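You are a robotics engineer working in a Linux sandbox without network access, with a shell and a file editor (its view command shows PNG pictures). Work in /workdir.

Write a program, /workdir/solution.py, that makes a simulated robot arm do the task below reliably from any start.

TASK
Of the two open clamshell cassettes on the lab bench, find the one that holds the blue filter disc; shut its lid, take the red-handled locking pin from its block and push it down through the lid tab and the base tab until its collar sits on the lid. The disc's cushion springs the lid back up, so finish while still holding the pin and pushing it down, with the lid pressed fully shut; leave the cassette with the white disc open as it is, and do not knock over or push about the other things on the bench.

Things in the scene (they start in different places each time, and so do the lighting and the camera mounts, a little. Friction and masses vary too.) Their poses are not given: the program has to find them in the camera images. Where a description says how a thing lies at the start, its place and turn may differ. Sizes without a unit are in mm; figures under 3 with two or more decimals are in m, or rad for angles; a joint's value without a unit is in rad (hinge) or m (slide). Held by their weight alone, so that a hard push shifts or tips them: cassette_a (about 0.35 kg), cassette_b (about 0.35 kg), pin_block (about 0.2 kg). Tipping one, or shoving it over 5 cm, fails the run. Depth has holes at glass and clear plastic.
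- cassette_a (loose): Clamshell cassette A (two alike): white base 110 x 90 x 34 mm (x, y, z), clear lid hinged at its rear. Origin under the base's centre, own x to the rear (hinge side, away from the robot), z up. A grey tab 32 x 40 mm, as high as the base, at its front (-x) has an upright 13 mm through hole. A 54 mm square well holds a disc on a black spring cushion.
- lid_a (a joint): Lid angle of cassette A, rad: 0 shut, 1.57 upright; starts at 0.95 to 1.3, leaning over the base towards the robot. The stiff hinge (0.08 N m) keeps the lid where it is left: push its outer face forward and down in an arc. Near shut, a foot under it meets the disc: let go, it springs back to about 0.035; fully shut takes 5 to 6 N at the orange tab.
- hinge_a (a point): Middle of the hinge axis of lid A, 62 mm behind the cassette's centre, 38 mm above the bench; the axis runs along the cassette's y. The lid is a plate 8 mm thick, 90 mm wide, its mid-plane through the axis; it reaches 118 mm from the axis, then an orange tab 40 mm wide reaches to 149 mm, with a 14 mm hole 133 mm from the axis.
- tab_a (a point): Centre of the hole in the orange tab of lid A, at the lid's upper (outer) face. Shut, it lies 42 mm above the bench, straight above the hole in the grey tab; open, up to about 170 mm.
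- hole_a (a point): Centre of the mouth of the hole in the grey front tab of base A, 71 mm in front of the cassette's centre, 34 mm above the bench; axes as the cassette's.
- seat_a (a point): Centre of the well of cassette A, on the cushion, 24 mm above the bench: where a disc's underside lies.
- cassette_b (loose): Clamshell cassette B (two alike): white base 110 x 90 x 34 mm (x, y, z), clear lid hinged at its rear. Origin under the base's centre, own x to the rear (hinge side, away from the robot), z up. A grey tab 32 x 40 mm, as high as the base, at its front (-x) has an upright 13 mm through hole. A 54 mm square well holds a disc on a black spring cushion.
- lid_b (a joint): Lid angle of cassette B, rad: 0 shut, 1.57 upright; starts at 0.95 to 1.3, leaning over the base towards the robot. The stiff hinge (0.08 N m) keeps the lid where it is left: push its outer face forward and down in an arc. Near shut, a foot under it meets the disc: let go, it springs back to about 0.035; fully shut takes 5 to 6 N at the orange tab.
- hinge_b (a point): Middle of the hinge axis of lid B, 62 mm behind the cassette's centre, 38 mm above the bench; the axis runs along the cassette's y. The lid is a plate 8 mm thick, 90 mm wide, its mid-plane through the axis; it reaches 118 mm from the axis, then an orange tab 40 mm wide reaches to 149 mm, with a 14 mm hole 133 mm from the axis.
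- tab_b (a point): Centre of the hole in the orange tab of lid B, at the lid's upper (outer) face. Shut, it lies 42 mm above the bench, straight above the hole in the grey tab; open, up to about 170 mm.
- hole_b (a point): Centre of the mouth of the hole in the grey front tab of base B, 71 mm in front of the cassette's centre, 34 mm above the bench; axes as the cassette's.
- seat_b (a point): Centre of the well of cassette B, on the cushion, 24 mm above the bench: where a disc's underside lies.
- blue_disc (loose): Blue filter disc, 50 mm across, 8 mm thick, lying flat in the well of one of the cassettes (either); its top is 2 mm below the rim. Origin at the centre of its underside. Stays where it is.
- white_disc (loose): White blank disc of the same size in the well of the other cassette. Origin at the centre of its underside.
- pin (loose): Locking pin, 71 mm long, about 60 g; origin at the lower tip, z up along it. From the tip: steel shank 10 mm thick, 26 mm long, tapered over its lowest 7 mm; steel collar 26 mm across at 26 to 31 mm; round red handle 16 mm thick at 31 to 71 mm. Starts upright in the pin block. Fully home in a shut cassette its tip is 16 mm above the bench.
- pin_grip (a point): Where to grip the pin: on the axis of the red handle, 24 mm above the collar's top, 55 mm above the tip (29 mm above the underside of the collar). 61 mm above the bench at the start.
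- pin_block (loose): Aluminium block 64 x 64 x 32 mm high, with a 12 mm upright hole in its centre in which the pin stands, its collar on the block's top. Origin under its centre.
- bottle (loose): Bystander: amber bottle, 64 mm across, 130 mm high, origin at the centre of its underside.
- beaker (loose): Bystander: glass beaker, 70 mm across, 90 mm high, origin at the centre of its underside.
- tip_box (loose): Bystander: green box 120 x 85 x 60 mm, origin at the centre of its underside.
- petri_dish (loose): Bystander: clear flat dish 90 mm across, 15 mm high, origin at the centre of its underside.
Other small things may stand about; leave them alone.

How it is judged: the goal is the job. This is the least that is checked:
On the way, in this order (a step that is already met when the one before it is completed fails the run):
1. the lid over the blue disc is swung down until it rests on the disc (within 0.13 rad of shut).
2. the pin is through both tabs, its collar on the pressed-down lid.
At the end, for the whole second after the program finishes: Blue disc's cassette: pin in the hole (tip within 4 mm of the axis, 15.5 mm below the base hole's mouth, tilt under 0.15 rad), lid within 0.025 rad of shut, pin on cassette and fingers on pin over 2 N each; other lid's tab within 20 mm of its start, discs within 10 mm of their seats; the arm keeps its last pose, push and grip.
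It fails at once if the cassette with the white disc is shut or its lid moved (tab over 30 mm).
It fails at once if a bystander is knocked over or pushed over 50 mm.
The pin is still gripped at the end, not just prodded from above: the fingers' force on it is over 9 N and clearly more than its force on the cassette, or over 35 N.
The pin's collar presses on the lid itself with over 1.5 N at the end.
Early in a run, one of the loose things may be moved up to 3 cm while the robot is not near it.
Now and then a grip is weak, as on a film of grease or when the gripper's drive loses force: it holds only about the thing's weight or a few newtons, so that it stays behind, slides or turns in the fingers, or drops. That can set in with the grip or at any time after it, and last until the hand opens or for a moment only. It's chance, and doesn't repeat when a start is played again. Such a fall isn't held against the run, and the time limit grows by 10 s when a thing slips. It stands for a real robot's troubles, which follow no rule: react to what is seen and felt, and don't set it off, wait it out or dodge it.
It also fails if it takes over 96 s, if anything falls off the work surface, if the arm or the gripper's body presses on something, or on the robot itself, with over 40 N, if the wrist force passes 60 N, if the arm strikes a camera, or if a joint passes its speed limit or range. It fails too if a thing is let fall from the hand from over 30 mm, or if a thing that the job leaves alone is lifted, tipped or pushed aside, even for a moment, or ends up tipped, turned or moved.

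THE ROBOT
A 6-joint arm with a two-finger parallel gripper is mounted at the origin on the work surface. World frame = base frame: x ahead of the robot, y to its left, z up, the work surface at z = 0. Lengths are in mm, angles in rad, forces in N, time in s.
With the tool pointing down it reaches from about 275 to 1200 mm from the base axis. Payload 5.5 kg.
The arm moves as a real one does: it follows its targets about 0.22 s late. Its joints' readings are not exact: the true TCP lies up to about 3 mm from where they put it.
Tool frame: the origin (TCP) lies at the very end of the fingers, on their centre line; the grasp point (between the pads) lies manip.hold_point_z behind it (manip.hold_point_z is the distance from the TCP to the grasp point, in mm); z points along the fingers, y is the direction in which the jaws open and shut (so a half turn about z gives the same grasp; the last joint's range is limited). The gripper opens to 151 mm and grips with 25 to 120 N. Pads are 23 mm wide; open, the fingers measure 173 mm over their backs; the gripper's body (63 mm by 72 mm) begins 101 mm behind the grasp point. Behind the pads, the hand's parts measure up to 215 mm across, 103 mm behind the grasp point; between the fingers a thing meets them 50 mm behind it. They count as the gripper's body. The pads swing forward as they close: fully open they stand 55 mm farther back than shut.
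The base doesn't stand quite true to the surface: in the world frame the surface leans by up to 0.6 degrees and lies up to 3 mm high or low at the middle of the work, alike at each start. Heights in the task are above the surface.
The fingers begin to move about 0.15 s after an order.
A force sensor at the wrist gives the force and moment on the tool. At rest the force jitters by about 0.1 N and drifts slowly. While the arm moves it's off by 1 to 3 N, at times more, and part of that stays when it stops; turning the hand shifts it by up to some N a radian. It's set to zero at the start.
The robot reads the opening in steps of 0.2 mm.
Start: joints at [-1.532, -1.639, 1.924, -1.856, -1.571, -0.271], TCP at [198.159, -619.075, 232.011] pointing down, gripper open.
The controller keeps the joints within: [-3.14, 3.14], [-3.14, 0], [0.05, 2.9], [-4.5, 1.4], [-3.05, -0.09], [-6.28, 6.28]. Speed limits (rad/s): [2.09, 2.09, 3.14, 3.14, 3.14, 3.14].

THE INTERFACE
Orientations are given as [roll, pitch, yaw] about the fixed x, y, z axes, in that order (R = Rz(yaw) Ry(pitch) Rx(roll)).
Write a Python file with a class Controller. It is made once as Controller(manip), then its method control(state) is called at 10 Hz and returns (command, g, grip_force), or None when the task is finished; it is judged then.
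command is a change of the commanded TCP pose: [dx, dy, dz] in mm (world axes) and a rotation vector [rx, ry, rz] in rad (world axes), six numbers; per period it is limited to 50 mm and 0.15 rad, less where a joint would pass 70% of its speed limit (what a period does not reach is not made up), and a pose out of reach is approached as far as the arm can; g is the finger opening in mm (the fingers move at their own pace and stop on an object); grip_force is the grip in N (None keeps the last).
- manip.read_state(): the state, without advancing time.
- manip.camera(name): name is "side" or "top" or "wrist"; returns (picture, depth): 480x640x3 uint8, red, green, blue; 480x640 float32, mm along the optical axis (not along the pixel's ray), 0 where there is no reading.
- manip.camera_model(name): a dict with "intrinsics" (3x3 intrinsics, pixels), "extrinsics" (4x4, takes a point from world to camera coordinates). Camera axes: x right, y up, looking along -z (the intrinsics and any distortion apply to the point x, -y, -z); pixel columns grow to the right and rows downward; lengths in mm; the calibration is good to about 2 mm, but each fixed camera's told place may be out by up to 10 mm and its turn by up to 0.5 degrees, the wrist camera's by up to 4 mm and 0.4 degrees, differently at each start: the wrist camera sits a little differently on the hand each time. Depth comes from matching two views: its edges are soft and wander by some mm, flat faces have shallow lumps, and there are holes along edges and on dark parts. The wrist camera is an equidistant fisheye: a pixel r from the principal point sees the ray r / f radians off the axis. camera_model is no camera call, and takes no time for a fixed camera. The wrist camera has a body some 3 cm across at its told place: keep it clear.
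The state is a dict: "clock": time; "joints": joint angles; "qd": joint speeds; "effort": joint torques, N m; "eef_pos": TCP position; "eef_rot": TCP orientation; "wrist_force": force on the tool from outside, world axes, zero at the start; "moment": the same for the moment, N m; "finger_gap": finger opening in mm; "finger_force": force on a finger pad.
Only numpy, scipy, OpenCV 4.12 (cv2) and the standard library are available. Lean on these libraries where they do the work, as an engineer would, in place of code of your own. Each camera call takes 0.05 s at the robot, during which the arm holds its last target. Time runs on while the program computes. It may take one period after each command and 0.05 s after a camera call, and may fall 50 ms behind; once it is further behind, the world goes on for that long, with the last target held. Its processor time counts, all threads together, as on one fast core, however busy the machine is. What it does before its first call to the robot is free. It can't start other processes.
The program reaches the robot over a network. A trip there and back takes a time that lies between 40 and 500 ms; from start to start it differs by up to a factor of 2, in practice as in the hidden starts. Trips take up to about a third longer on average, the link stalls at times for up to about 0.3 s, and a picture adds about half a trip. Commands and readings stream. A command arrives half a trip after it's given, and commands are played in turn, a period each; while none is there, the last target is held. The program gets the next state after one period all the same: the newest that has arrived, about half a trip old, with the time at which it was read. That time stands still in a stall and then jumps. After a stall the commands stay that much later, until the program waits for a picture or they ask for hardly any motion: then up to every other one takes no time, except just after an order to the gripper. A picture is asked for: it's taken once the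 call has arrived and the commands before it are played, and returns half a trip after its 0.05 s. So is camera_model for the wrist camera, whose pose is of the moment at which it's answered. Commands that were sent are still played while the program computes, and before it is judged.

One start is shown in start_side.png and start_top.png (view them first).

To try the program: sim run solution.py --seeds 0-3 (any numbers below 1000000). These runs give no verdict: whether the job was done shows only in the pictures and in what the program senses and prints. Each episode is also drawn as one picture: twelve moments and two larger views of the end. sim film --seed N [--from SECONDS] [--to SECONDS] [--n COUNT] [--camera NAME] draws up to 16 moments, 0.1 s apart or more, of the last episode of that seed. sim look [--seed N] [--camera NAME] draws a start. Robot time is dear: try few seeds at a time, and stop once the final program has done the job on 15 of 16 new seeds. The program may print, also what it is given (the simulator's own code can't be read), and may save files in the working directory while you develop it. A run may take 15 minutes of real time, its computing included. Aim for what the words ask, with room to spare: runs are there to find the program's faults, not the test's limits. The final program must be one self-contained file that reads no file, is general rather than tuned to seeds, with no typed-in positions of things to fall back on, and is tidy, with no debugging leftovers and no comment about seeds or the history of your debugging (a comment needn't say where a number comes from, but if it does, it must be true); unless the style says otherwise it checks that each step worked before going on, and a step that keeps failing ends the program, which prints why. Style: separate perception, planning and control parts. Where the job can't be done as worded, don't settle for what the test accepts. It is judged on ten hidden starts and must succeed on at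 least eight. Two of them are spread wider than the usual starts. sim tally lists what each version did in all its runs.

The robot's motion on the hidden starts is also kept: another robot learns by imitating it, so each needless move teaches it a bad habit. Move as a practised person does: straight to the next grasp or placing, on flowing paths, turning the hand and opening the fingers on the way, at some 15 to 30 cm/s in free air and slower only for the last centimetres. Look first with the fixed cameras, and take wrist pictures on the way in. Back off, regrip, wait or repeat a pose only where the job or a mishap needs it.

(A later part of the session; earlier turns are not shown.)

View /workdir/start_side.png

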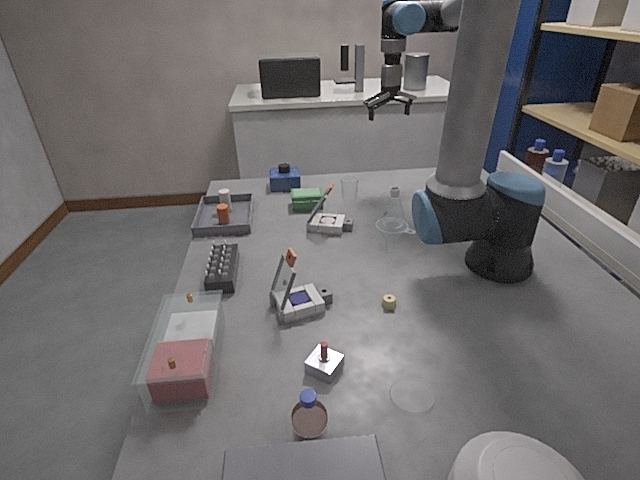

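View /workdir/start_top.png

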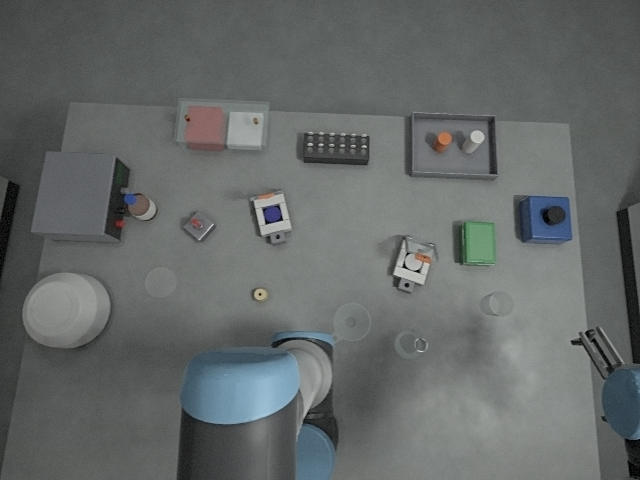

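```bash
cd /workdir; python3 - <<'E'
s=open('solution.py').read()
s=s[:s.index('def red_blobs')]
s=s.replace('''from scipy.spatial.transform import Rotation, Slerp
''','''from scipy.optimize import least_squares
from scipy.spatial import cKDTree
from scipy.spatial.transform import Rotation
''')
s=s.replace('''LID_REST_ANGLE = 0.035
''','''LID_DOWN_ANGLE = 0.1
''')
s=s.replace('''    return Rotation.from_euler("z", yaw).as_matrix()
''','''    return Rotation.from_euler("z", yaw).as_matrix()


def heading(yaw):
    return np.array([np.cos(yaw), np.sin(yaw), 0.0])


def wrap(angle):
    return (angle + np.pi) % (2 * np.pi) - np.pi


def hand_matrix(pose):
    """Orientation of a hand pose [x, y, z, yaw, lean], or of an array of them.

    The jaws always open level.  The wrist camera is on the side that yaw points
    to, and a positive lean tips the upper end of the hand to that side.
    """
    yaw, lean = pose[..., 3], pose[..., 4]
    return Rotation.from_euler("xyz", np.stack([np.full_like(yaw, np.pi), lean, yaw], -1)).as_matrix()
''')
s=s.replace('''

# ---------------------------------------------------------------- perception
''','''

@dataclass
class Pin:
    tip: np.ndarray
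    axis: np.ndarray  # unit vector from the tip to the handle

    def at(self, station):
        return self.tip + np.multiply.outer(station, self.axis)

    def to_world(self, pos, rot):
        return Pin(pos + rot @ self.tip, rot @ self.axis)

    def to_tool(self, pos, rot):
        return Pin((self.tip - pos) @ rot, self.axis @ rot)

    @property
    def upright(self):
        return self.axis[2] > 0.85

    @property
    def slant(self):
        """For a pin in the tool frame: its angle to the fingers, tip towards the camera."""
        return float(np.arctan2(-self.axis[0], -self.axis[2]))


# ---------------------------------------------------------------- perception
''')
s+='''def locate_lid_hole(view, cassette):
    """Centre of the hole in the upper face of a shut lid's tab, or None."""
    expected = cassette.on_lid(LID_HOLE_RADIUS, 0.035)
    orange = view.colour_mask("orange")
    face = (cv2.erode(orange.astype(np.uint8), np.ones((5, 5))) > 0) & view.valid
    face &= np.linalg.norm(view.points - expected.astype(np.float32), axis=-1) < 55
    if face.sum() < 30:
        return None
    height = float(np.percentile(view.height[face], 55))
    if height > LID_TOP_SHUT + LID_HOLE_RADIUS * LID_DOWN_ANGLE:
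        return None
    centre = np.median(view.points[face], axis=0)[:2]
    red = cv2.GaussianBlur(view.picture[..., 0], (0, 0), 0.6)
    level = np.median(red[face])
    for half, step in ((18.0, 1.0), (1.0, 0.2)):
        places = centre + grid(span(half, step), span(half, step)).reshape(-1, 2)
        inner, outer, tab = (view.project(view.above_bench(places[:, None] + r * CIRCLE, height))
                             for r in (6.0, 8.0, 11.0))
        contrast = np.clip((sample(red, outer) - sample(red, inner)) / level, 0, 0.5)
        score = (contrast * sample(orange.astype(np.float32), tab)).mean(1)
        centre = places[score.argmax()]
    return view.above_bench(centre, height) if score.max() > 0.06 else None


@dataclass
class RedPatch:
    outline: np.ndarray  # pixels
    surface: np.ndarray  # depth points well inside the outline
    place: np.ndarray


def red_patches(view):
    """The red patches of a picture that are of about the size of the pin's handle."""
    mask = cv2.morphologyEx(view.colour_mask("red").astype(np.uint8), cv2.MORPH_CLOSE, np.ones((3, 3)))
    count, labels, stats, _ = cv2.connectedComponentsWithStats(mask)
    inside = cv2.erode(mask, np.ones((5, 5))) > 0
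    patches = []
    for label in 1 + np.flatnonzero(stats[1:, cv2.CC_STAT_AREA] >= 8):
        x, y, w, h, area = stats[label]
        box = np.s_[y:y + h, x:x + w]
        patch = labels[box] == label
        seen = patch & view.valid[box]
        if seen.sum() < 4:
            continue
        points = view.points[box]
        place = np.median(points[seen], axis=0).astype(float)
        if 50 < area * (np.linalg.norm(place - view.origin) / view.lens.focal[0]) ** 2 < 1500:
            outline = cv2.convexHull(cv2.findNonZero(patch.astype(np.uint8)))[:, 0] + [x, y]
            patches.append(RedPatch(outline.astype(float), points[seen & inside[box]].astype(float), place))
    return patches


def find_pin_in_block(view):
    """Rough place of the handle: red that stands on a small top of the block's height."""
    best, best_score = None, 1.0
    for patch in red_patches(view):
        place = view.at_height(patch.outline.mean(0), 62.0)
        rings = view.above_bench(place[:2] + np.array([23 * CIRCLE, 56 * CIRCLE]), BLOCK_TOP)
        top, around = sample(np.where(view.valid, view.height, np.nan), view.project(rings))
        score = np.mean(np.abs(top - BLOCK_TOP) < 9) + np.mean(around < 18)
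        if score > best_score:
            best, best_score = place, score
    return best


def find_stray_pin(view, clutter):
    """Rough place of a handle that is low over the bench and not among the red clutter."""
    places = [p.place for p in red_patches(view)
              if -10 < p.place[2] - view.bench_z(p.place) < 100
              and all(np.linalg.norm(p.place - c) > 40 for c in clutter)]
    return min(places, key=lambda p: np.linalg.norm(p - view.origin), default=None)


def fit_handle(view, patch, pin_from, guess, spread):
    """Fit the handle's cylinder to a patch's outline and depth.

    pin_from turns parameters into a Pin; spread is how far each may be off its
    guess.  Returns the parameters and the mean misfit.
    """
    extent = (patch.outline @ CIRCLE.T).max(0)
    surface = patch.surface[::max(1, len(patch.surface) // 80)]
    half_length = (PIN_LENGTH - PIN_HANDLE) / 2

    def misfit(params):
        pin = pin_from(params)
        across = unit(np.cross(pin.axis, [0.6, 0.7, 0.39]))
        rim = HANDLE_RADIUS * CIRCLE @ [across, np.cross(pin.axis, across)]
        pixels = view.project(np.vstack([pin.at(PIN_HANDLE) + rim, pin.at(PIN_LENGTH) + rim]))
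        offset = surface - pin.at(PIN_HANDLE + half_length)
        along = offset @ pin.axis
        radial = np.linalg.norm(offset - np.outer(along, pin.axis), axis=1)
        return np.r_[(pixels @ CIRCLE.T).max(0) - extent,
                     np.maximum(radial - HANDLE_RADIUS, np.abs(along) - half_length),
                     (params - guess) / spread]

    result = least_squares(misfit, guess, loss="soft_l1", x_scale=spread, max_nfev=25)
    return result.x, float(np.abs(result.fun).mean())


def shank_misfit(view, pin):
    """How badly the depth picture agrees with a shank at the pin's tip end."""
    points = pin.at(np.linspace(8, 20, 5))
    depth = -((points - view.origin) @ view.rot)[:, 2] - 4
    return float(np.minimum(np.abs(sample(view.depth, view.project(points)) - depth), 15).mean())


def measure_free_pin(view, near):
    """Pose of the pin, standing or lying, from a wrist picture; None if it is not seen."""
    patches = [p for p in red_patches(view) if len(p.surface) >= 5
               and np.linalg.norm(p.place[:2] - near[:2]) < 90 and p.place[2] < 110]
    if not patches:
        return None
    patch = min(patches, key=lambda p: np.linalg.norm(p.place - near))
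    middle = (PIN_HANDLE + PIN_LENGTH) / 2

    def standing(p):
        return Pin(p - PIN_LENGTH * UP, UP)

    def lying(p):
        axis = np.cos(p[4]) * heading(p[3]) + np.sin(p[4]) * UP
        return Pin(p[:3] - middle * axis, axis)

    params, misfit = fit_handle(view, patch, standing, patch.place, np.full(3, 20.0))
    if misfit < 1.5 and params[2] - view.bench_z(params) > 65:
        return standing(params)
    along = np.linalg.svd(patch.surface[:, :2] - patch.surface[:, :2].mean(0), full_matrices=False)[2][0]
    guess = np.r_[patch.place - HANDLE_RADIUS * UP, np.arctan2(along[1], along[0]), 0.0]
    params, misfit = fit_handle(view, patch, lying, guess, np.array([20, 20, 20, 1, 0.3]))
    if misfit > 2.0:
        return None
    flipped = params * [1, 1, 1, 1, -1] + [0, 0, 0, np.pi, 0]
    return min(lying(params), lying(flipped), key=lambda pin: shank_misfit(view, pin))


def handle_is_hidden(view, pin):
    """Whether something near the camera, such as a finger, covers an end of the handle."""
    points = pin.at([PIN_HANDLE, PIN_LENGTH])[:, None] + 10 * np.c_[CIRCLE, np.zeros(len(CIRCLE))]
    depth = -((points - view.origin) @ view.rot)[..., 2]
    seen = sample(np.where(view.valid, view.depth, np.nan), view.project(points))
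    return np.sum(seen < depth - 55) > 2


def measure_held_pin(view, pos, rot, expected):
    """The pin between the fingers, in the tool frame; None if it is not seen."""
    grip = expected.at(PIN_GRIP)
    patches = [p for p in red_patches(view) if len(p.surface) >= 10
               and np.linalg.norm(p.place - pos - rot @ grip) < 45]
    if not patches:
        return None

    def held(p):
        axis = -np.array([np.sin(p[2]), 0.0, np.cos(p[2])])
        return Pin(np.array([p[0], 0.0, p[1]]) - PIN_GRIP * axis, axis)

    params, misfit = fit_handle(view, max(patches, key=lambda p: len(p.surface)),
                                lambda p: held(p).to_world(pos, rot),
                                np.array([grip[0], grip[2], expected.slant]), np.array([5, 10, 0.15]))
    return held(params) if misfit < 2.0 else None


def carve_obstacles(views):
    """Points over the bench that no view shows to be empty; this keeps the glassware."""
    xy = grid(np.arange(250.0, 1000, 12), np.arange(-700.0, 700, 12))
    cells = np.concatenate([views[0].above_bench(xy, h).reshape(-1, 3) for h in np.arange(30.0, 220, 12)])
    for view in views:
        nearest = cv2.erode(cv2.medianBlur(view.depth, 3), np.ones((5, 5)))
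        depth = -((cells - view.origin) @ view.rot)[:, 2]
        cols, rows = np.round(view.project(cells)).astype(int).T
        in_picture = (cols >= 0) & (cols < 640) & (rows >= 0) & (rows < 480)
        empty = in_picture & (nearest[rows.clip(0, 479), cols.clip(0, 639)] > depth + 10)
        cells = cells[~empty]
    return cells


def points_beside(view, pin, radius):
    """Raised points round a lying pin, without the pin and the hand."""
    p = view.points[::3, ::3][(view.valid & (view.height > 12) & (view.height < 70))[::3, ::3]]
    p = p[np.linalg.norm(p[:, :2] - pin.at(PIN_GRIP)[:2], axis=1) < radius]
    to_pin = cKDTree(pin.at(np.arange(0, PIN_LENGTH + 1, 4))).query(p)[0]
    return p[to_pin > COLLAR_RADIUS + 6]


# ------------------------------------------------------------------ planning

FREE_SPEED = 280.0
ACCELERATION = 600.0
TURN_RADIUS = 200.0  # a turn of the hand counts as a path of this radius
OVER_ALL = 250.0  # TCP height that clears an open lid
LYING_LEAN = 0.8


def hand_spheres(gap):
    """The hand and wrist as spheres [x, y, z, radius] in the tool frame; the first four are the fingers."""
    fingers = [(0, s * (gap / 2 + 3), z, 9) for z in (-9, -30) for s in (-1, 1)]
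    links = [(0, s * (gap / 2 + 13), z, 20) for z in (-68, -95, -125) for s in (-1, 1)]
    body = [(0, 0, -160, 45), (0, 0, -220, 48), (0, 0, -290, 58), (0, 0, -380, 75), (85, 14, -224, 26)]
    return np.array(fingers + links + body, float)


class Obstacles:
    """What stands on the bench, as points."""

    def __init__(self, points):
        self.points = points
        self.tree = cKDTree(points)

    def without(self, centre, radius, above=-np.inf):
        near = np.linalg.norm(self.points[:, :2] - centre[:2], axis=1) < radius
        return Obstacles(self.points[~(near & (self.points[:, 2] > above))])

    def clearance(self, poses, spheres):
        """For each hand pose, the least distance from the spheres to a thing, up to 60."""
        poses = np.atleast_2d(poses)
        centres = poses[:, None, :3] + spheres[:, :3] @ hand_matrix(poses).transpose(0, 2, 1)
        distance = self.tree.query(centres, distance_upper_bound=140)[0] - spheres[:, 3]
        return np.minimum(distance.min(1), 60)


def arc_length(points):
    return np.r_[0, np.cumsum(np.linalg.norm(np.diff(points, axis=0), axis=1))]


def resample(rows, at, new):
    return np.stack([np.interp(new, at, column) for column in rows.T], -1)


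def rounded(corners, blend=120.0):
    """Points about a millimetre apart along a polyline with its corners rounded off."""
    corners = np.asarray(corners, float)
    corners = corners[np.r_[True, np.diff(arc_length(corners)) > 0.01]]
    room = np.diff(arc_length(corners)) / 2
    if len(room) > 1:
        room[[0, -1]] *= 1.9
    t = np.linspace(0, 1, 60)[:, None]
    pieces = [corners[:1]]
    for i in range(1, len(corners) - 1):
        before = corners[i] + unit(corners[i - 1] - corners[i]) * min(blend, room[i - 1])
        after = corners[i] + unit(corners[i + 1] - corners[i]) * min(blend, room[i])
        pieces.append((1 - t) ** 2 * before + 2 * t * (1 - t) * corners[i] + t ** 2 * after)
    points = np.vstack(pieces + [corners[-1:]])
    s = arc_length(points)
    return resample(points, s, np.linspace(0, s[-1], max(int(s[-1]) + 1, 30)))


def path_through(start, corners, goal, turn=(0.0, 1.0)):
    """Hand poses along rounded corners; the hand turns smoothly over the part `turn` of the way."""
    points = rounded([start[:3], *corners, goal[:3]])
    t = np.clip((np.linspace(0, 1, len(points)) - turn[0]) / (turn[1] - turn[0]), 0, 1)
    return np.c_[points, start[3:] + np.outer(t * t * (3 - 2 * t), goal[3:] - start[3:])]


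def timed(path, end_speeds=((0, FREE_SPEED),)):
    """One pose a period along a path; end_speeds lists (distance still to go, speed limit)."""
    scaled = path * [1, 1, 1, TURN_RADIUS, TURN_RADIUS]
    ds = np.maximum(np.diff(arc_length(scaled)), 1e-6)
    direction = np.diff(scaled, axis=0) / ds[:, None]
    bend = np.r_[0, np.linalg.norm(np.diff(direction, axis=0), axis=1) / ds[1:], 0]
    bend = np.maximum(ndimage.uniform_filter1d(bend, 7), 1e-6)
    s = arc_length(path[:, :3])
    speed = np.minimum(np.interp(s[-1] - s, *np.transpose(end_speeds)), np.sqrt(1.5 * ACCELERATION / bend))
    speed[[0, -1]] = 0
    for i in range(len(ds)):
        speed[i + 1] = min(speed[i + 1], (speed[i] ** 2 + 2 * ACCELERATION * ds[i]) ** 0.5)
    for i in reversed(range(len(ds))):
        speed[i] = min(speed[i], (speed[i + 1] ** 2 + 2 * ACCELERATION * ds[i]) ** 0.5)
    times = np.r_[0, np.cumsum(2 * ds / (speed[1:] + speed[:-1]))]
    return resample(path, times, np.linspace(0, times[-1], int(times[-1] / PERIOD) + 2)[1:])


def plan_transfer(start, goal, obstacles, spheres, rise=0.0):
    """The lowest arc to a goal that clears the obstacles; it begins by going straight up by `rise`."""
    lifted = start[:3] + rise * UP
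    lowest = max(goal[2], lifted[2] + 10 * (rise > 0))
    for height in np.arange(lowest, max(lowest, OVER_ALL) + 80, 20):
        corners = [lifted, np.r_[start[:2], height], np.r_[goal[:2], height]]
        if rise == 0 and height == lowest:
            corners = []
        path = path_through(start, corners, goal)
        held_still = min(int(rise), len(path) - 20)
        t = np.linspace(0, 1, len(path) - held_still)
        path[:, 3:] = start[3:]
        path[held_still:, 3:] += np.outer(t * t * (3 - 2 * t), goal[3:] - start[3:])
        checked = np.vstack([path[::12], goal])
        clearance = obstacles.clearance(checked, spheres)
        from_start, from_goal = (np.linalg.norm(checked[:, :2] - end[:2], axis=1) for end in (start, goal))
        needed = np.minimum(30, np.minimum(clearance[0] + 0.3 * from_start, clearance[-1] + 0.3 * from_goal) - 6)
        if np.all(clearance >= needed):
            break
    return timed(path)


def plan_approach(start, goal, straight, end_speed, direction=UP):
    """Move to a goal, the last `straight` mm against `direction`, and the very last slowly."""
    corners = [goal[:3] + straight * direction]
    room = (start[:3] - corners[0]) @ direction
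    if room > 10:
        corners.insert(0, corners[0] + 0.5 * room * direction)
    return timed(path_through(start, corners, goal, turn=(0.0, 0.45)),
                 ((6, end_speed), (25, 3 * end_speed), (70, FREE_SPEED)))


def plan_lid_look(cassette):
    """A pose beside and above the open lid from which the wrist camera sees the cassette."""
    return np.r_[cassette.to_world([-5, -80, OVER_ALL]), cassette.yaw, 0.0]


def plan_lid_sweep(start, cassette):
    """Come down behind the lid and take it round its arc with the edge of the shut fingertips."""
    radius = 112.0
    behind = PAD_HALF_WIDTH * heading(cassette.yaw)
    angle = cassette.lid_angle + 0.2
    arc = cassette.on_lid(radius, np.linspace(angle, 0.015, 14)) + behind
    entry = [arc[0] + 3.0 * behind + 55 * UP, arc[0] + 1.5 * behind + 4 * UP]
    path = path_through(start, [*entry, *arc[1:-1]], np.r_[arc[-1], cassette.yaw, 0.0], turn=(0.0, 0.3))
    return timed(path, ((6, 40), (28, 130), (radius * angle, 150), (radius * angle + 30, FREE_SPEED)))


def pose_for_pin(held, tip, yaw):
    """The hand pose that stands a held pin upright with its tip at a point."""
    pose = np.array([0, 0, 0, yaw, held.slant])
    pose[:3] = tip - hand_matrix(pose) @ held.tip
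    return pose


def leans_at_base(pose):
    """Whether the wrist would come low and close to the robot's base."""
    return np.sin(pose[4]) * heading(pose[3])[:2] @ unit(pose[:2]) < -0.25


def choose_yaw(held, tip, preferred, obstacles, gap):
    """The yaw nearest to a preferred one that leaves the hand room round an upright pin."""
    turns = span(1.5, 0.25)
    poses = np.array([pose_for_pin(held, tip, preferred + turn) for turn in turns])
    room = np.minimum(obstacles.clearance(poses, hand_spheres(gap)[4:]), 25)
    merit = room - 6 * np.abs(turns) - 100 * np.array([leans_at_base(p) for p in poses])
    return preferred + turns[merit.argmax()]


def lying_grasp(pin, lean):
    """Grasp of a lying pin, the hand leaning over the handle's end and the tip on the camera's side."""
    pose = np.r_[pin.at(PIN_GRIP - 11 * np.sin(lean)), np.arctan2(-pin.axis[1], -pin.axis[0]), -lean]
    pose[2] += (PAD_HALF_WIDTH + 9) * np.sin(lean) - 2 - 11 * np.sin(lean) - 3
    return pose


def can_lean_over(pin, obstacles):
    """Whether a lying pin can be taken with the lean that is needed to stand it up."""
    pose = lying_grasp(pin, LYING_LEAN)
    return not leans_at_base(pose) and obstacles.clearance(pose, hand_spheres(30))[0] > 3


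def plan_lay_down(pin, bench_z, obstacles):
    """The nearest free place and turn in which a lying pin can be leant over."""
    grip = pin.at(PIN_GRIP)
    options = []
    for shift in grid(span(200, 40), span(200, 40)).reshape(-1, 2):
        place = np.r_[grip[:2] + shift, bench_z + HANDLE_RADIUS + 2]
        if not 430 < np.linalg.norm(place[:2]) < 750 or obstacles.tree.query(place)[0] < 70:
            continue
        for turn in (0.0, -0.7, 0.7, -1.4, 1.4):
            axis = heading(np.arctan2(place[1], place[0]) + turn)
            effort = np.linalg.norm(shift) + 40 * np.arccos(np.clip(axis @ pin.axis, -1, 1))
            options.append((effort, Pin(place - PIN_GRIP * axis, axis)))
    for _, option in sorted(options, key=lambda o: o[0]):
        if obstacles.clearance(lying_grasp(option, LYING_LEAN), hand_spheres(40))[0] > 25:
            return option
    raise Failure("there is no free place to turn the fallen pin")


# ------------------------------------------------------------------- control

GRIP_FORCE = 50.0
PUSH_FORCE = 11.0
LOOK_GAP = 50.0
APPROACH_GAP = 30.0
HANDLE_GAP = (9.0, 20.0)


class Mishap(Exception):
    """Something went wrong with the pin that taking it afresh can put right."""

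    def __init__(self, text, pin_near=None):
        super().__init__(text)
        self.pin_near = pin_near


class Arm:
    """Turns planned poses into commands; its motions are generators of commands."""

    def __init__(self, state):
        self.state = state
        self.pose = np.r_[state["eef_pos"], state["eef_rot"][2], 0.0]
        self.gap = state["finger_gap"]
        self.force_zero = np.zeros(3)

    def measured(self):
        return np.array(self.state["eef_pos"]), Rotation.from_euler("xyz", self.state["eef_rot"]).as_matrix()

    @property
    def height(self):
        return self.state["eef_pos"][2]

    @property
    def force(self):
        return self.state["wrist_force"] - self.force_zero

    @property
    def has_pin(self):
        return HANDLE_GAP[0] < self.state["finger_gap"] < HANDLE_GAP[1]

    @property
    def grips_firmly(self):
        return self.has_pin and self.state["finger_force"] > 0.75 * GRIP_FORCE

    def step(self, pose):
        turn = Rotation.from_matrix(hand_matrix(pose) @ hand_matrix(self.pose).T).as_rotvec()
        command = np.r_[pose[:3] - self.pose[:3], turn]
        self.pose = pose
        yield command, self.gap, GRIP_FORCE

    def lower(self, distance):
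        yield from self.step(self.pose - [0, 0, distance, 0, 0])

    def hold(self, periods, until=lambda: False):
        """Stand still; True as soon as `until` holds."""
        for _ in range(periods):
            if until():
                return True
            yield from self.step(self.pose)
        return until()

    def follow(self, poses, unless=lambda: False):
        """Play a trajectory; False if it was broken off because `unless` held."""
        for pose in poses:
            if unless():
                return False
            yield from self.step(pose)
        return True

    def shift(self, offset):
        yield from self.follow(timed(path_through(self.pose, [], self.pose + np.r_[offset, 0, 0])))

    def creep_down(self, force, floor):
        """Go down until a force is felt (True) or a height is passed (False).

        The target leads the measured height only a little, which limits the
        force however late the readings come.
        """
        for lead in np.linspace(1.7, 3.5, 50):
            if self.force[2] > force:
                return True
            if self.height < floor:
                break
            yield from self.lower(np.clip(self.pose[2] - (self.height - lead), 0, 0.6))
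        return False


class Cameras:
    """Takes pictures and gives them their poses."""

    def __init__(self, manip, arm):
        self.manip, self.arm = manip, arm
        picture, _ = manip.camera("wrist")
        model = manip.camera_model("wrist")
        pose = np.linalg.inv(model["extrinsics"])
        pos, rot = arm.measured()
        self.lens = Lens(model["intrinsics"], fisheye=True)
        self.mount_rot = rot.T @ pose[:3, :3]
        self.mount_pos = calibrate_wrist(picture, arm.state["finger_gap"], self.lens, self.mount_rot,
                                         rot.T @ (pose[:3, 3] - pos))

    def fixed(self, name):
        model = self.manip.camera_model(name)
        pose = np.linalg.inv(model["extrinsics"])
        return View(*self.manip.camera(name), Lens(model["intrinsics"], fisheye=False), pose[:3, :3], pose[:3, 3])

    def wrist(self, settle=4):
        """Let the arm catch up with its target, take a picture, and zero the force there."""
        yield from self.arm.hold(settle)
        picture, depth = self.manip.camera("wrist")
        self.arm.state = self.manip.read_state()
        self.arm.force_zero = np.array(self.arm.state["wrist_force"])
        pos, rot = self.arm.measured()
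        return View(picture, depth, self.lens, rot @ self.mount_rot, pos + rot @ self.mount_pos)


class Job:
    """The steps of the task, each with its check."""

    def __init__(self, manip, arm):
        self.arm = arm
        self.cameras = Cameras(manip, arm)
        self.home = arm.pose.copy()
        self.standard_grip = Pin(np.array([0, 0, PIN_GRIP - manip.hold_point_z]), -UP)
        self.held = None  # the pin in the tool frame
        self.hole = None
        self.survey()

    def run(self):
        yield from self.shut_lid()
        pin_near = self.pin_start
        for _ in range(7):
            try:
                if pin_near is None:
                    pin_near = yield from self.search_pin()
                pin = yield from self.take_pin(pin_near)
                if not self.is_in_hole(pin):
                    yield from self.insert_pin()
                yield from self.press_home()
                print("Done: the pin is home and pressed down with %.0f N." % self.arm.force[2])
                return
            except Mishap as mishap:
                print("Trying again:", mishap)
                pin_near = mishap.pin_near
        raise Failure("the pin could not be put home in seven tries")

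    def survey(self):
        """Find the cassette, the pin and the obstacles with the fixed cameras."""
        for _ in range(3):
            views = [self.cameras.fixed("top"), self.cameras.fixed("side")]
            self.cassette = first_found(find_blue_cassette(v) for v in views)
            self.pin_start = first_found(find_pin_in_block(v) for v in views)
            if self.cassette is not None and self.pin_start is not None:
                break
        else:
            raise Failure("the %s is not in sight" % ("blue disc" if self.cassette is None else "pin"))
        self.red_clutter = [p.place for v in views for p in red_patches(v)
                            if np.linalg.norm(p.place - self.pin_start) > 60]
        self.obstacles = (Obstacles(carve_obstacles(views))
                          .without(self.cassette.to_world([20, 0, 0]), 85, above=self.cassette.origin[2] + 48)
                          .without(self.pin_start, 32, above=self.pin_start[2] - 25))

    def shut_lid(self):
        arm = self.arm
        arm.gap = 0.0
        for attempt in range(3):
            goal = plan_lid_look(self.cassette)
            corners = [np.r_[arm.pose[:2], goal[2]]] if attempt else []
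            yield from arm.follow(timed(path_through(arm.pose, corners, goal)))
            view = yield from self.cameras.wrist(settle=3)
            seen = locate_cassette(view, self.cassette)
            if seen.score < 0.2 or np.isnan(seen.lid_angle):
                continue
            self.cassette = seen
            if seen.lid_angle < LID_DOWN_ANGLE:
                return
            if not (yield from arm.follow(plan_lid_sweep(arm.pose, seen),
                                          unless=lambda: np.linalg.norm(arm.force) > 12)):
                continue
            if (yield from arm.creep_down(force=2.0, floor=seen.origin[2] + LID_TOP_SHUT - 4)):
                if arm.height < seen.origin[2] + LID_TOP_SHUT + 9:
                    return
        raise Failure("the lid could not be brought down onto the disc")

    def transfer(self, goal, rise=0.0):
        """Arc over to a pose; with the pin in hand, watch that it stays there."""
        arm = self.arm
        spheres = hand_spheres(LOOK_GAP if self.held is None else 2 * HANDLE_RADIUS)
        if self.held is not None:
            spheres = np.vstack([spheres, np.c_[self.held.at([5, PIN_COLLAR]), [5, COLLAR_RADIUS]]])
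        start = arm.pose
        yield from arm.follow(plan_transfer(start, goal, self.obstacles, spheres, rise),
                              unless=lambda: self.held is not None and not arm.has_pin)
        self.check_held(start)

    def check_held(self, taken_at):
        """Raise a mishap if the fingers have lost the pin."""
        if self.held is not None and not self.arm.has_pin:
            self.held = None
            left_behind = np.linalg.norm(self.arm.measured()[0][:2] - taken_at[:2]) < 25
            raise Mishap("the pin slipped out of the fingers", taken_at[:3] if left_behind else None)

    def search_pin(self):
        """Rough place of a pin that has fallen; the arm draws aside if it is in the way."""
        arm = self.arm
        arm.gap = LOOK_GAP
        for aside in (False, True):
            if aside:
                yield from self.transfer(np.r_[(self.home[:2] + arm.pose[:2]) / 2, OVER_ALL, self.home[3] / 2, 0.0],
                                         rise=20)
            view = yield from self.cameras.wrist(settle=5)
            place = find_stray_pin(view, self.red_clutter)
            if place is None:
                place = first_found(find_stray_pin(self.cameras.fixed(name), self.red_clutter)
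                                    for name in ("top", "side"))
            if place is not None:
                return place
        raise Failure("the fallen pin is nowhere to be seen")

    def look_at_pin(self, near):
        """Go above the pin and measure it with the wrist camera."""
        arm = self.arm
        arm.gap = LOOK_GAP
        for _ in range(3):
            tip = near - PIN_GRIP * UP
            yaw = choose_yaw(self.standard_grip, tip, self.cassette.yaw, self.obstacles, LOOK_GAP)
            goal = np.r_[near[:2] - 15 * heading(yaw)[:2], max(near[2] + 65, 125), yaw, 0.0]
            yield from self.transfer(goal, rise=np.clip(goal[2] - 60 - arm.pose[2], 0, 25))
            view = yield from self.cameras.wrist()
            pin = measure_free_pin(view, near)
            if pin is None:
                raise Mishap("the pin is not where it was expected")
            if not handle_is_hidden(view, pin):
                return pin, view
            near = pin.at(PIN_GRIP) - 15 * heading(yaw)
        raise Failure("the pin cannot be seen clearly")

    def take_pin(self, near):
        """Grip the pin so that it can be stood in the hole; returns where it was."""
        pin, view = yield from self.look_at_pin(near)
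        if pin.upright:
            yield from self.grasp(pin, pose_for_pin(self.standard_grip, pin.tip, self.arm.pose[3]), straight=38)
            return pin
        around = self.obstacles.without(pin.at(PIN_GRIP), 70).points
        obstacles = Obstacles(np.vstack([around, points_beside(view, pin, 90)]))
        if not can_lean_over(pin, obstacles):
            yield from self.turn_lying_pin(pin, view, obstacles)
        goal = lying_grasp(pin, LYING_LEAN)
        yield from self.transfer(goal + np.r_[-60 * hand_matrix(goal)[:, 2], 0, 0])
        pin = measure_free_pin((yield from self.cameras.wrist()), pin.at(PIN_GRIP))
        if pin is None or pin.upright:
            raise Mishap("the lying pin is not where it was expected")
        goal = lying_grasp(pin, LYING_LEAN)
        goal[3] = self.arm.pose[3] + wrap(goal[3] - self.arm.pose[3])
        yield from self.grasp(pin, goal, straight=25)
        return pin

    def turn_lying_pin(self, pin, view, obstacles):
        """Take a lying pin from straight above and lay it where the hand can lean over it."""
        arm = self.arm
        target = plan_lay_down(pin, view.bench_z(pin.tip), obstacles)
        take, put = lying_grasp(pin, 0.0), lying_grasp(target, 0.0)
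        put[3] = wrap(put[3] - 0.0)
        flip = wrap(2 * (take[3] - arm.pose[3])) / 2 + arm.pose[3] - take[3]
        take[3] += flip
        put[3] = take[3] + wrap(put[3] + flip - take[3])
        if obstacles.clearance(take, hand_spheres(APPROACH_GAP))[0] < -4:
            raise Failure("the fallen pin lies too close to something to be gripped")
        yield from self.transfer(np.r_[take[:2], arm.pose[2] - 20, take[3:]])
        yield from self.grasp(pin, take, straight=40)
        put[2] += 2.0
        yield from self.transfer(put + [0, 0, 50, 0, 0], rise=30)
        yield from arm.follow(plan_approach(arm.pose, put, 20, 30))
        yield from self.release()
        raise Mishap("the fallen pin had to be turned first", target.at(PIN_GRIP))

    def grasp(self, pin, goal, straight):
        arm = self.arm
        arm.gap = APPROACH_GAP
        path = plan_approach(arm.pose, goal, straight, 50, direction=-hand_matrix(goal)[:, 2])
        if not (yield from arm.follow(path, unless=lambda: np.linalg.norm(arm.force) > 10)):
            yield from arm.shift(-straight * hand_matrix(goal)[:, 2])
            raise Mishap("the fingers met something on the way to the pin", pin.at(PIN_GRIP))
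        yield from arm.hold(2)
        for _ in range(3):
            arm.gap = 0.0
            if (yield from arm.hold(12, until=lambda: arm.grips_firmly)):
                held = pin.to_tool(goal[:3], hand_matrix(goal))
                self.held = Pin(held.tip * [1, 0, 1], unit(held.axis * [1, 0, 1]))
                return
            missed = not arm.has_pin
            yield from self.release()
            if missed:
                raise Mishap("the fingers missed the pin", pin.at(PIN_GRIP))
        raise Failure("the grip stays weak")

    def release(self):
        arm = self.arm
        self.held = None
        yield from arm.hold(1)
        arm.gap = APPROACH_GAP
        yield from arm.hold(12, until=lambda: arm.state["finger_gap"] > APPROACH_GAP - 6)

    def is_in_hole(self, pin):
        return (self.hole is not None and pin.upright and pin.tip[2] < self.hole[2] - 10
                and np.linalg.norm(pin.tip[:2] - self.hole[:2]) < 8)

    def aim_at_hole(self):
        """Carry the pin over the hole and measure both in one wrist picture."""
        arm = self.arm
        hole = self.cassette.on_lid(LID_HOLE_RADIUS, 0.035) if self.hole is None else self.hole
        rise = np.clip(hole[2] + 40 - self.held.to_world(*arm.measured()).tip[2], 0, 34)
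        for back in (10, 10, 25, 40):
            yaw = choose_yaw(self.held, hole - PIN_COLLAR * UP, self.cassette.yaw, self.obstacles, 2 * HANDLE_RADIUS)
            start = arm.pose
            yield from self.transfer(pose_for_pin(self.held, hole + 42 * UP - back * heading(yaw), yaw), rise)
            rise = 0.0
            view = yield from self.cameras.wrist()
            self.check_held(start)
            held = measure_held_pin(view, *arm.measured(), self.held)
            seen = locate_lid_hole(view, self.cassette)
            if held is None or seen is None:
                continue
            self.held, hole = held, seen
            if abs(held.slant - arm.pose[4]) < 0.2:
                self.hole, self.bench_z = seen, view.bench_z(seen)
                return
        raise Failure("the %s cannot be made out" % ("held pin" if held is None else "hole of the shut lid"))

    def insert_pin(self):
        """Bring the pin's tip through the lid's hole."""
        arm = self.arm
        for _ in range(3):
            yield from self.aim_at_hole()
            gate = pose_for_pin(self.held, self.hole - 5.5 * UP, arm.pose[3])
            yield from arm.follow(plan_approach(arm.pose, gate, 18, 30), unless=lambda: not arm.has_pin)
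            yield from arm.hold(12, until=lambda: arm.height < gate[2] + 1.8 or not arm.has_pin)
            self.check_held(gate)
            # A tip that has missed the hole presses the sprung lid down and is felt by now.
            if arm.force[2] < 2.5 or not (yield from arm.creep_down(force=10.0, floor=gate[2] - 4)):
                return
            print("Trying again: the tip met the lid")
        raise Failure("the pin does not enter the hole")

    def press_home(self):
        """Push the pin down until its collar holds the lid fully shut; grip afresh if it slides."""
        arm = self.arm
        for _ in range(3):
            tip = np.r_[self.hole[:2], self.bench_z + LID_TOP_SHUT - PIN_COLLAR]
            home = arm.pose.copy()
            home[2] += tip[2] - self.held.to_world(home[:3], hand_matrix(home)).tip[2]
            path = timed(path_through(arm.pose, [], home + [0, 0, 0.5, 0, 0]), ((3, 20), (10, 50)))
            yield from arm.follow(path, unless=lambda: arm.force[2] > 15)
            pressed = yield from arm.creep_down(force=PUSH_FORCE, floor=home[2] - 4)
            yield from arm.hold(3)
            for _ in range(4):
                if arm.force[2] < 28:
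                    break
                yield from arm.lower(-0.8)
                yield from arm.hold(6)
            if (pressed and arm.grips_firmly and arm.force[2] > PUSH_FORCE - 2
                    and abs(arm.height - home[2]) < 3.5):
                return
            jammed = arm.height > home[2] + 3.5
            seated = Pin(self.hole - PIN_COLLAR * UP, UP)
            yield from self.release()
            if jammed or abs(arm.pose[4]) > 0.2:
                raise Mishap("the pin is not pressed home", seated.at(PIN_GRIP))
            print("Trying again: the grip gave way under the push")
            goal = pose_for_pin(self.standard_grip, seated.tip, arm.pose[3])
            yield from self.grasp(seated, goal, straight=0)
        raise Failure("the pin keeps sliding in the fingers")


def first_found(results):
    return next((r for r in results if r is not None), None)


class Controller:
    def __init__(self, manip):
        self.manip = manip
        self.arm = None
        self.commands = None

    def control(self, state):
        try:
            if self.arm is None:
                self.arm = Arm(state)
                self.commands = Job(self.manip, self.arm).run()
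            self.arm.state = state
            return next(self.commands, None)
        except Failure as failure:
            print("Stopped:", failure)
            return None
'''
s=s.replace('''UP = np.array([0.0, 0.0, 1.0])
''','''UP = np.array([0.0, 0.0, 1.0])
CIRCLE = np.array([(np.cos(a), np.sin(a)) for a in np.arange(24) * np.pi / 12])
''')
open('solution.py','w').write(s)
E
cat > /tmp/a.py <<'E'
import sys;sys.path[:0]=['/tmp','/workdir']
from t import *
import solution as S
ofit=S.fit_handle
def fh(*a):
    r=ofit(*a);print('     fit',r[0],round(r[1],2),len(a[1].surface));return r
S.fit_handle=fh
for n,f in enumerate(sorted(glob.glob('data/ex_*'))):
    log,views,mp,mr,K=pickle.load(open(f,'rb'));L=Lens(K,True)
    c=[Cassette(np.array([617.5,-19.5,-.45]),.045),Cassette(np.array([596,180,-2.65]),-.265)][n]
    print('expected hole',c.on_lid(133,.035))
    for tag,im,dep,rot,org,st in views:
        v=View(im,dep,L,rot,org);R=Ro.from_euler('xyz',st['eef_rot']).as_matrix();p=st['eef_pos'];t=time.time()
        if tag in('pin','around'):
            q=measure_free_pin(v,p);print(tag,q,q and (handle_is_hidden(v,q),q.tip[2]-v.bench_z(q.tip)),p,time.time()-t)
        if tag in('gripped','lifted','hole','hole2'): print(tag,measure_held_pin(v,p,R,Pin(np.array([0,0,37.]),-UP)),time.time()-t)
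        t=time.time()
        if tag in('pin','hole','hole2'): h=locate_lid_hole(v,c);print(tag,'hole',h,h is not None and h[2]-v.bench_z(h),time.time()-t)
o=[]
for f in sorted(glob.glob('data/start*')):
    d=pickle.load(open(f,'rb'));vs=[fixed(d,'top'),fixed(d,'side')];t=time.time();P=carve_obstacles(vs);print(len(P),time.time()-t,[find_pin_in_block(v) for v in vs],[q.place.round().tolist() for v in vs for q in red_patches(v)])
    H=np.zeros((64,118));np.maximum.at(H,(63-((P[:,0]-249)/12).astype(int),117-((P[:,1]+701)/12).astype(int)),P[:,2])
    o.append(cv2.resize(cv2.applyColorMap(H.astype('u1'),cv2.COLORMAP_TURBO),None,fx=6,fy=6,interpolation=0))
cv2.imwrite('/tmp/a.png',np.vstack([np.hstack(o[i:i+2]) for i in range(0,8,2)]))
E
python3 /tmp/a.py
```

View /tmp/a.png

```text
expected hole [546.79 -22.68  46.2 ]
     fit [626.94 120.78  74.81] 0.6 237
pin Pin(tip=array([626.94, 120.78,   3.81]), axis=array([0., 0., 1.])) (np.False_, np.float64(5.752388570941613)) [628.86 112.98 127.27] 0.009796142578125
pin hole [542.07 -21.2   43.22] 46.44316101074219 0.014666080474853516
     fit [626.61 120.46  74.51] 0.5 690
around Pin(tip=array([626.61, 120.46,   3.51]), axis=array([0., 0., 1.])) (np.False_, np.float64(5.757103385051248)) [625.13 121.39  42.15] 0.00931096076965332
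     fit [  1.81 -16.45  -0.04] 0.62 695
gripped Pin(tip=array([-0.17,  0.  , 38.52]), axis=array([ 0.04, -0.  , -1.  ])) 0.00894308090209961
     fit [  1.9  -16.48  -0.04] 0.53 704
lifted Pin(tip=array([-0.22,  0.  , 38.48]), axis=array([ 0.04, -0.  , -1.  ])) 0.008912801742553711
     fit [  1.94 -16.44  -0.04] 0.57 712
hole Pin(tip=array([-0.39,  0.  , 38.51]), axis=array([ 0.04, -0.  , -1.  ])) 0.008443593978881836
hole hole [544.12 -22.82  43.9 ] 46.20395278930664 0.01694655418395996
     fit [  1.97 -16.33  -0.05] 0.54 687
hole2 Pin(tip=array([-0.64,  0.  , 38.61]), axis=array([ 0.05, -0.  , -1.  ])) 0.008975505828857422
hole2 hole [544.82 -22.97  43.91] 46.11505889892578 0.014891624450683594
expected hole [527.69 198.54  44.  ]
     fit [ 459.58 -315.95   72.6 ] 0.93 179
pin Pin(tip=array([ 459.58, -315.95,    1.6 ]), axis=array([0., 0., 1.])) (np.False_, np.float64(6.108555351947767)) [ 468.47 -316.3   127.79] 0.011676311492919922
pin hole None False 0.008426904678344727
     fit [ 459.65 -316.09   72.68] 0.67 524
around Pin(tip=array([ 459.65, -316.09,    1.68]), axis=array([0., 0., 1.])) (np.False_, np.float64(6.099949370080444)) [ 456.9  -314.53   39.56] 0.011382818222045898
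     fit [  3.3  -17.68  -0.06] 0.52 620
gripped Pin(tip=array([ 0.11,  0.  , 37.23]), axis=array([ 0.06, -0.  , -1.  ])) 0.010742664337158203
     fit [ 6.23 32.25 -0.33] 1.47 64
lifted Pin(tip=array([-11.58,   0.  ,  84.29]), axis=array([ 0.32, -0.  , -0.95])) 0.017608642578125
hole None 0.0058307647705078125
hole hole [525.87 198.64  42.98] 46.54692840576172 0.014568090438842773
hole2 None 0.00556492805480957
hole2 hole [526.04 198.6   43.12] 46.47251892089844 0.014954566955566406
14280 0.014909982681274414 [array([ 467.45, -314.71,   68.71]), array([ 474.86, -299.11,   51.57])] [[560.0, 563.0, 54.0], [467.0, -315.0, 65.0], [470.0, -318.0, 34.0]]
15044 0.007203817367553711 [array([678.31, 151.05,  63.96]), array([665.32, 157.45,  53.93])] [[676.0, 150.0, 64.0], [561.0, 567.0, 48.0], [667.0, 153.0, 37.0]]
14599 0.007296323776245117 [array([561.17, 330.89,  64.87]), array([567.05, 316.45,  56.97])] [[562.0, 331.0, 59.0], [539.0, 577.0, 55.0], [487.0, -181.0, 35.0], [567.0, 315.0, 49.0]]
15638 0.006789445877075195 [array([627.63, 113.  ,  68.27]), array([625.01, 131.21,  69.31])] [[627.0, 112.0, 70.0], [628.0, -31.0, 73.0], [553.0, 556.0, 44.0], [627.0, 126.0, 54.0]]
16376 0.007752418518066406 [array([ 636.63, -106.92,   59.34]), array([638.46, -99.79,  56.66])] [[637.0, -107.0, 56.0], [491.0, -246.0, 140.0], [553.0, 561.0, 43.0], [639.0, -109.0, 40.0]]
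16077 0.007677316665649414 [array([538.41, 277.87,  62.41]), array([543.26, 283.3 ,  61.77])] [[546.0, 562.0, 50.0], [592.0, -166.0, 148.0], [536.0, 275.0, 67.0], [543.0, 284.0, 53.0]]
15550 0.007039308547973633 [array([ 554.35, -170.64,   46.66]), array([ 561.98, -161.69,   53.6 ])] [[548.0, 570.0, 31.0], [552.0, -169.0, 54.0], [861.0, -356.0, 5.0], [561.0, -164.0, 43.0], [855.0, 384.0, 93.0]]
15138 0.007007598876953125 [array([478.46,  51.65,  64.7 ]), array([480.97,  72.01,  63.87])] [[542.0, 561.0, 49.0], [479.0, 50.0, 67.0], [-823.0, -1231.0, -155.0], [479.0, 66.0, 51.0]]
```

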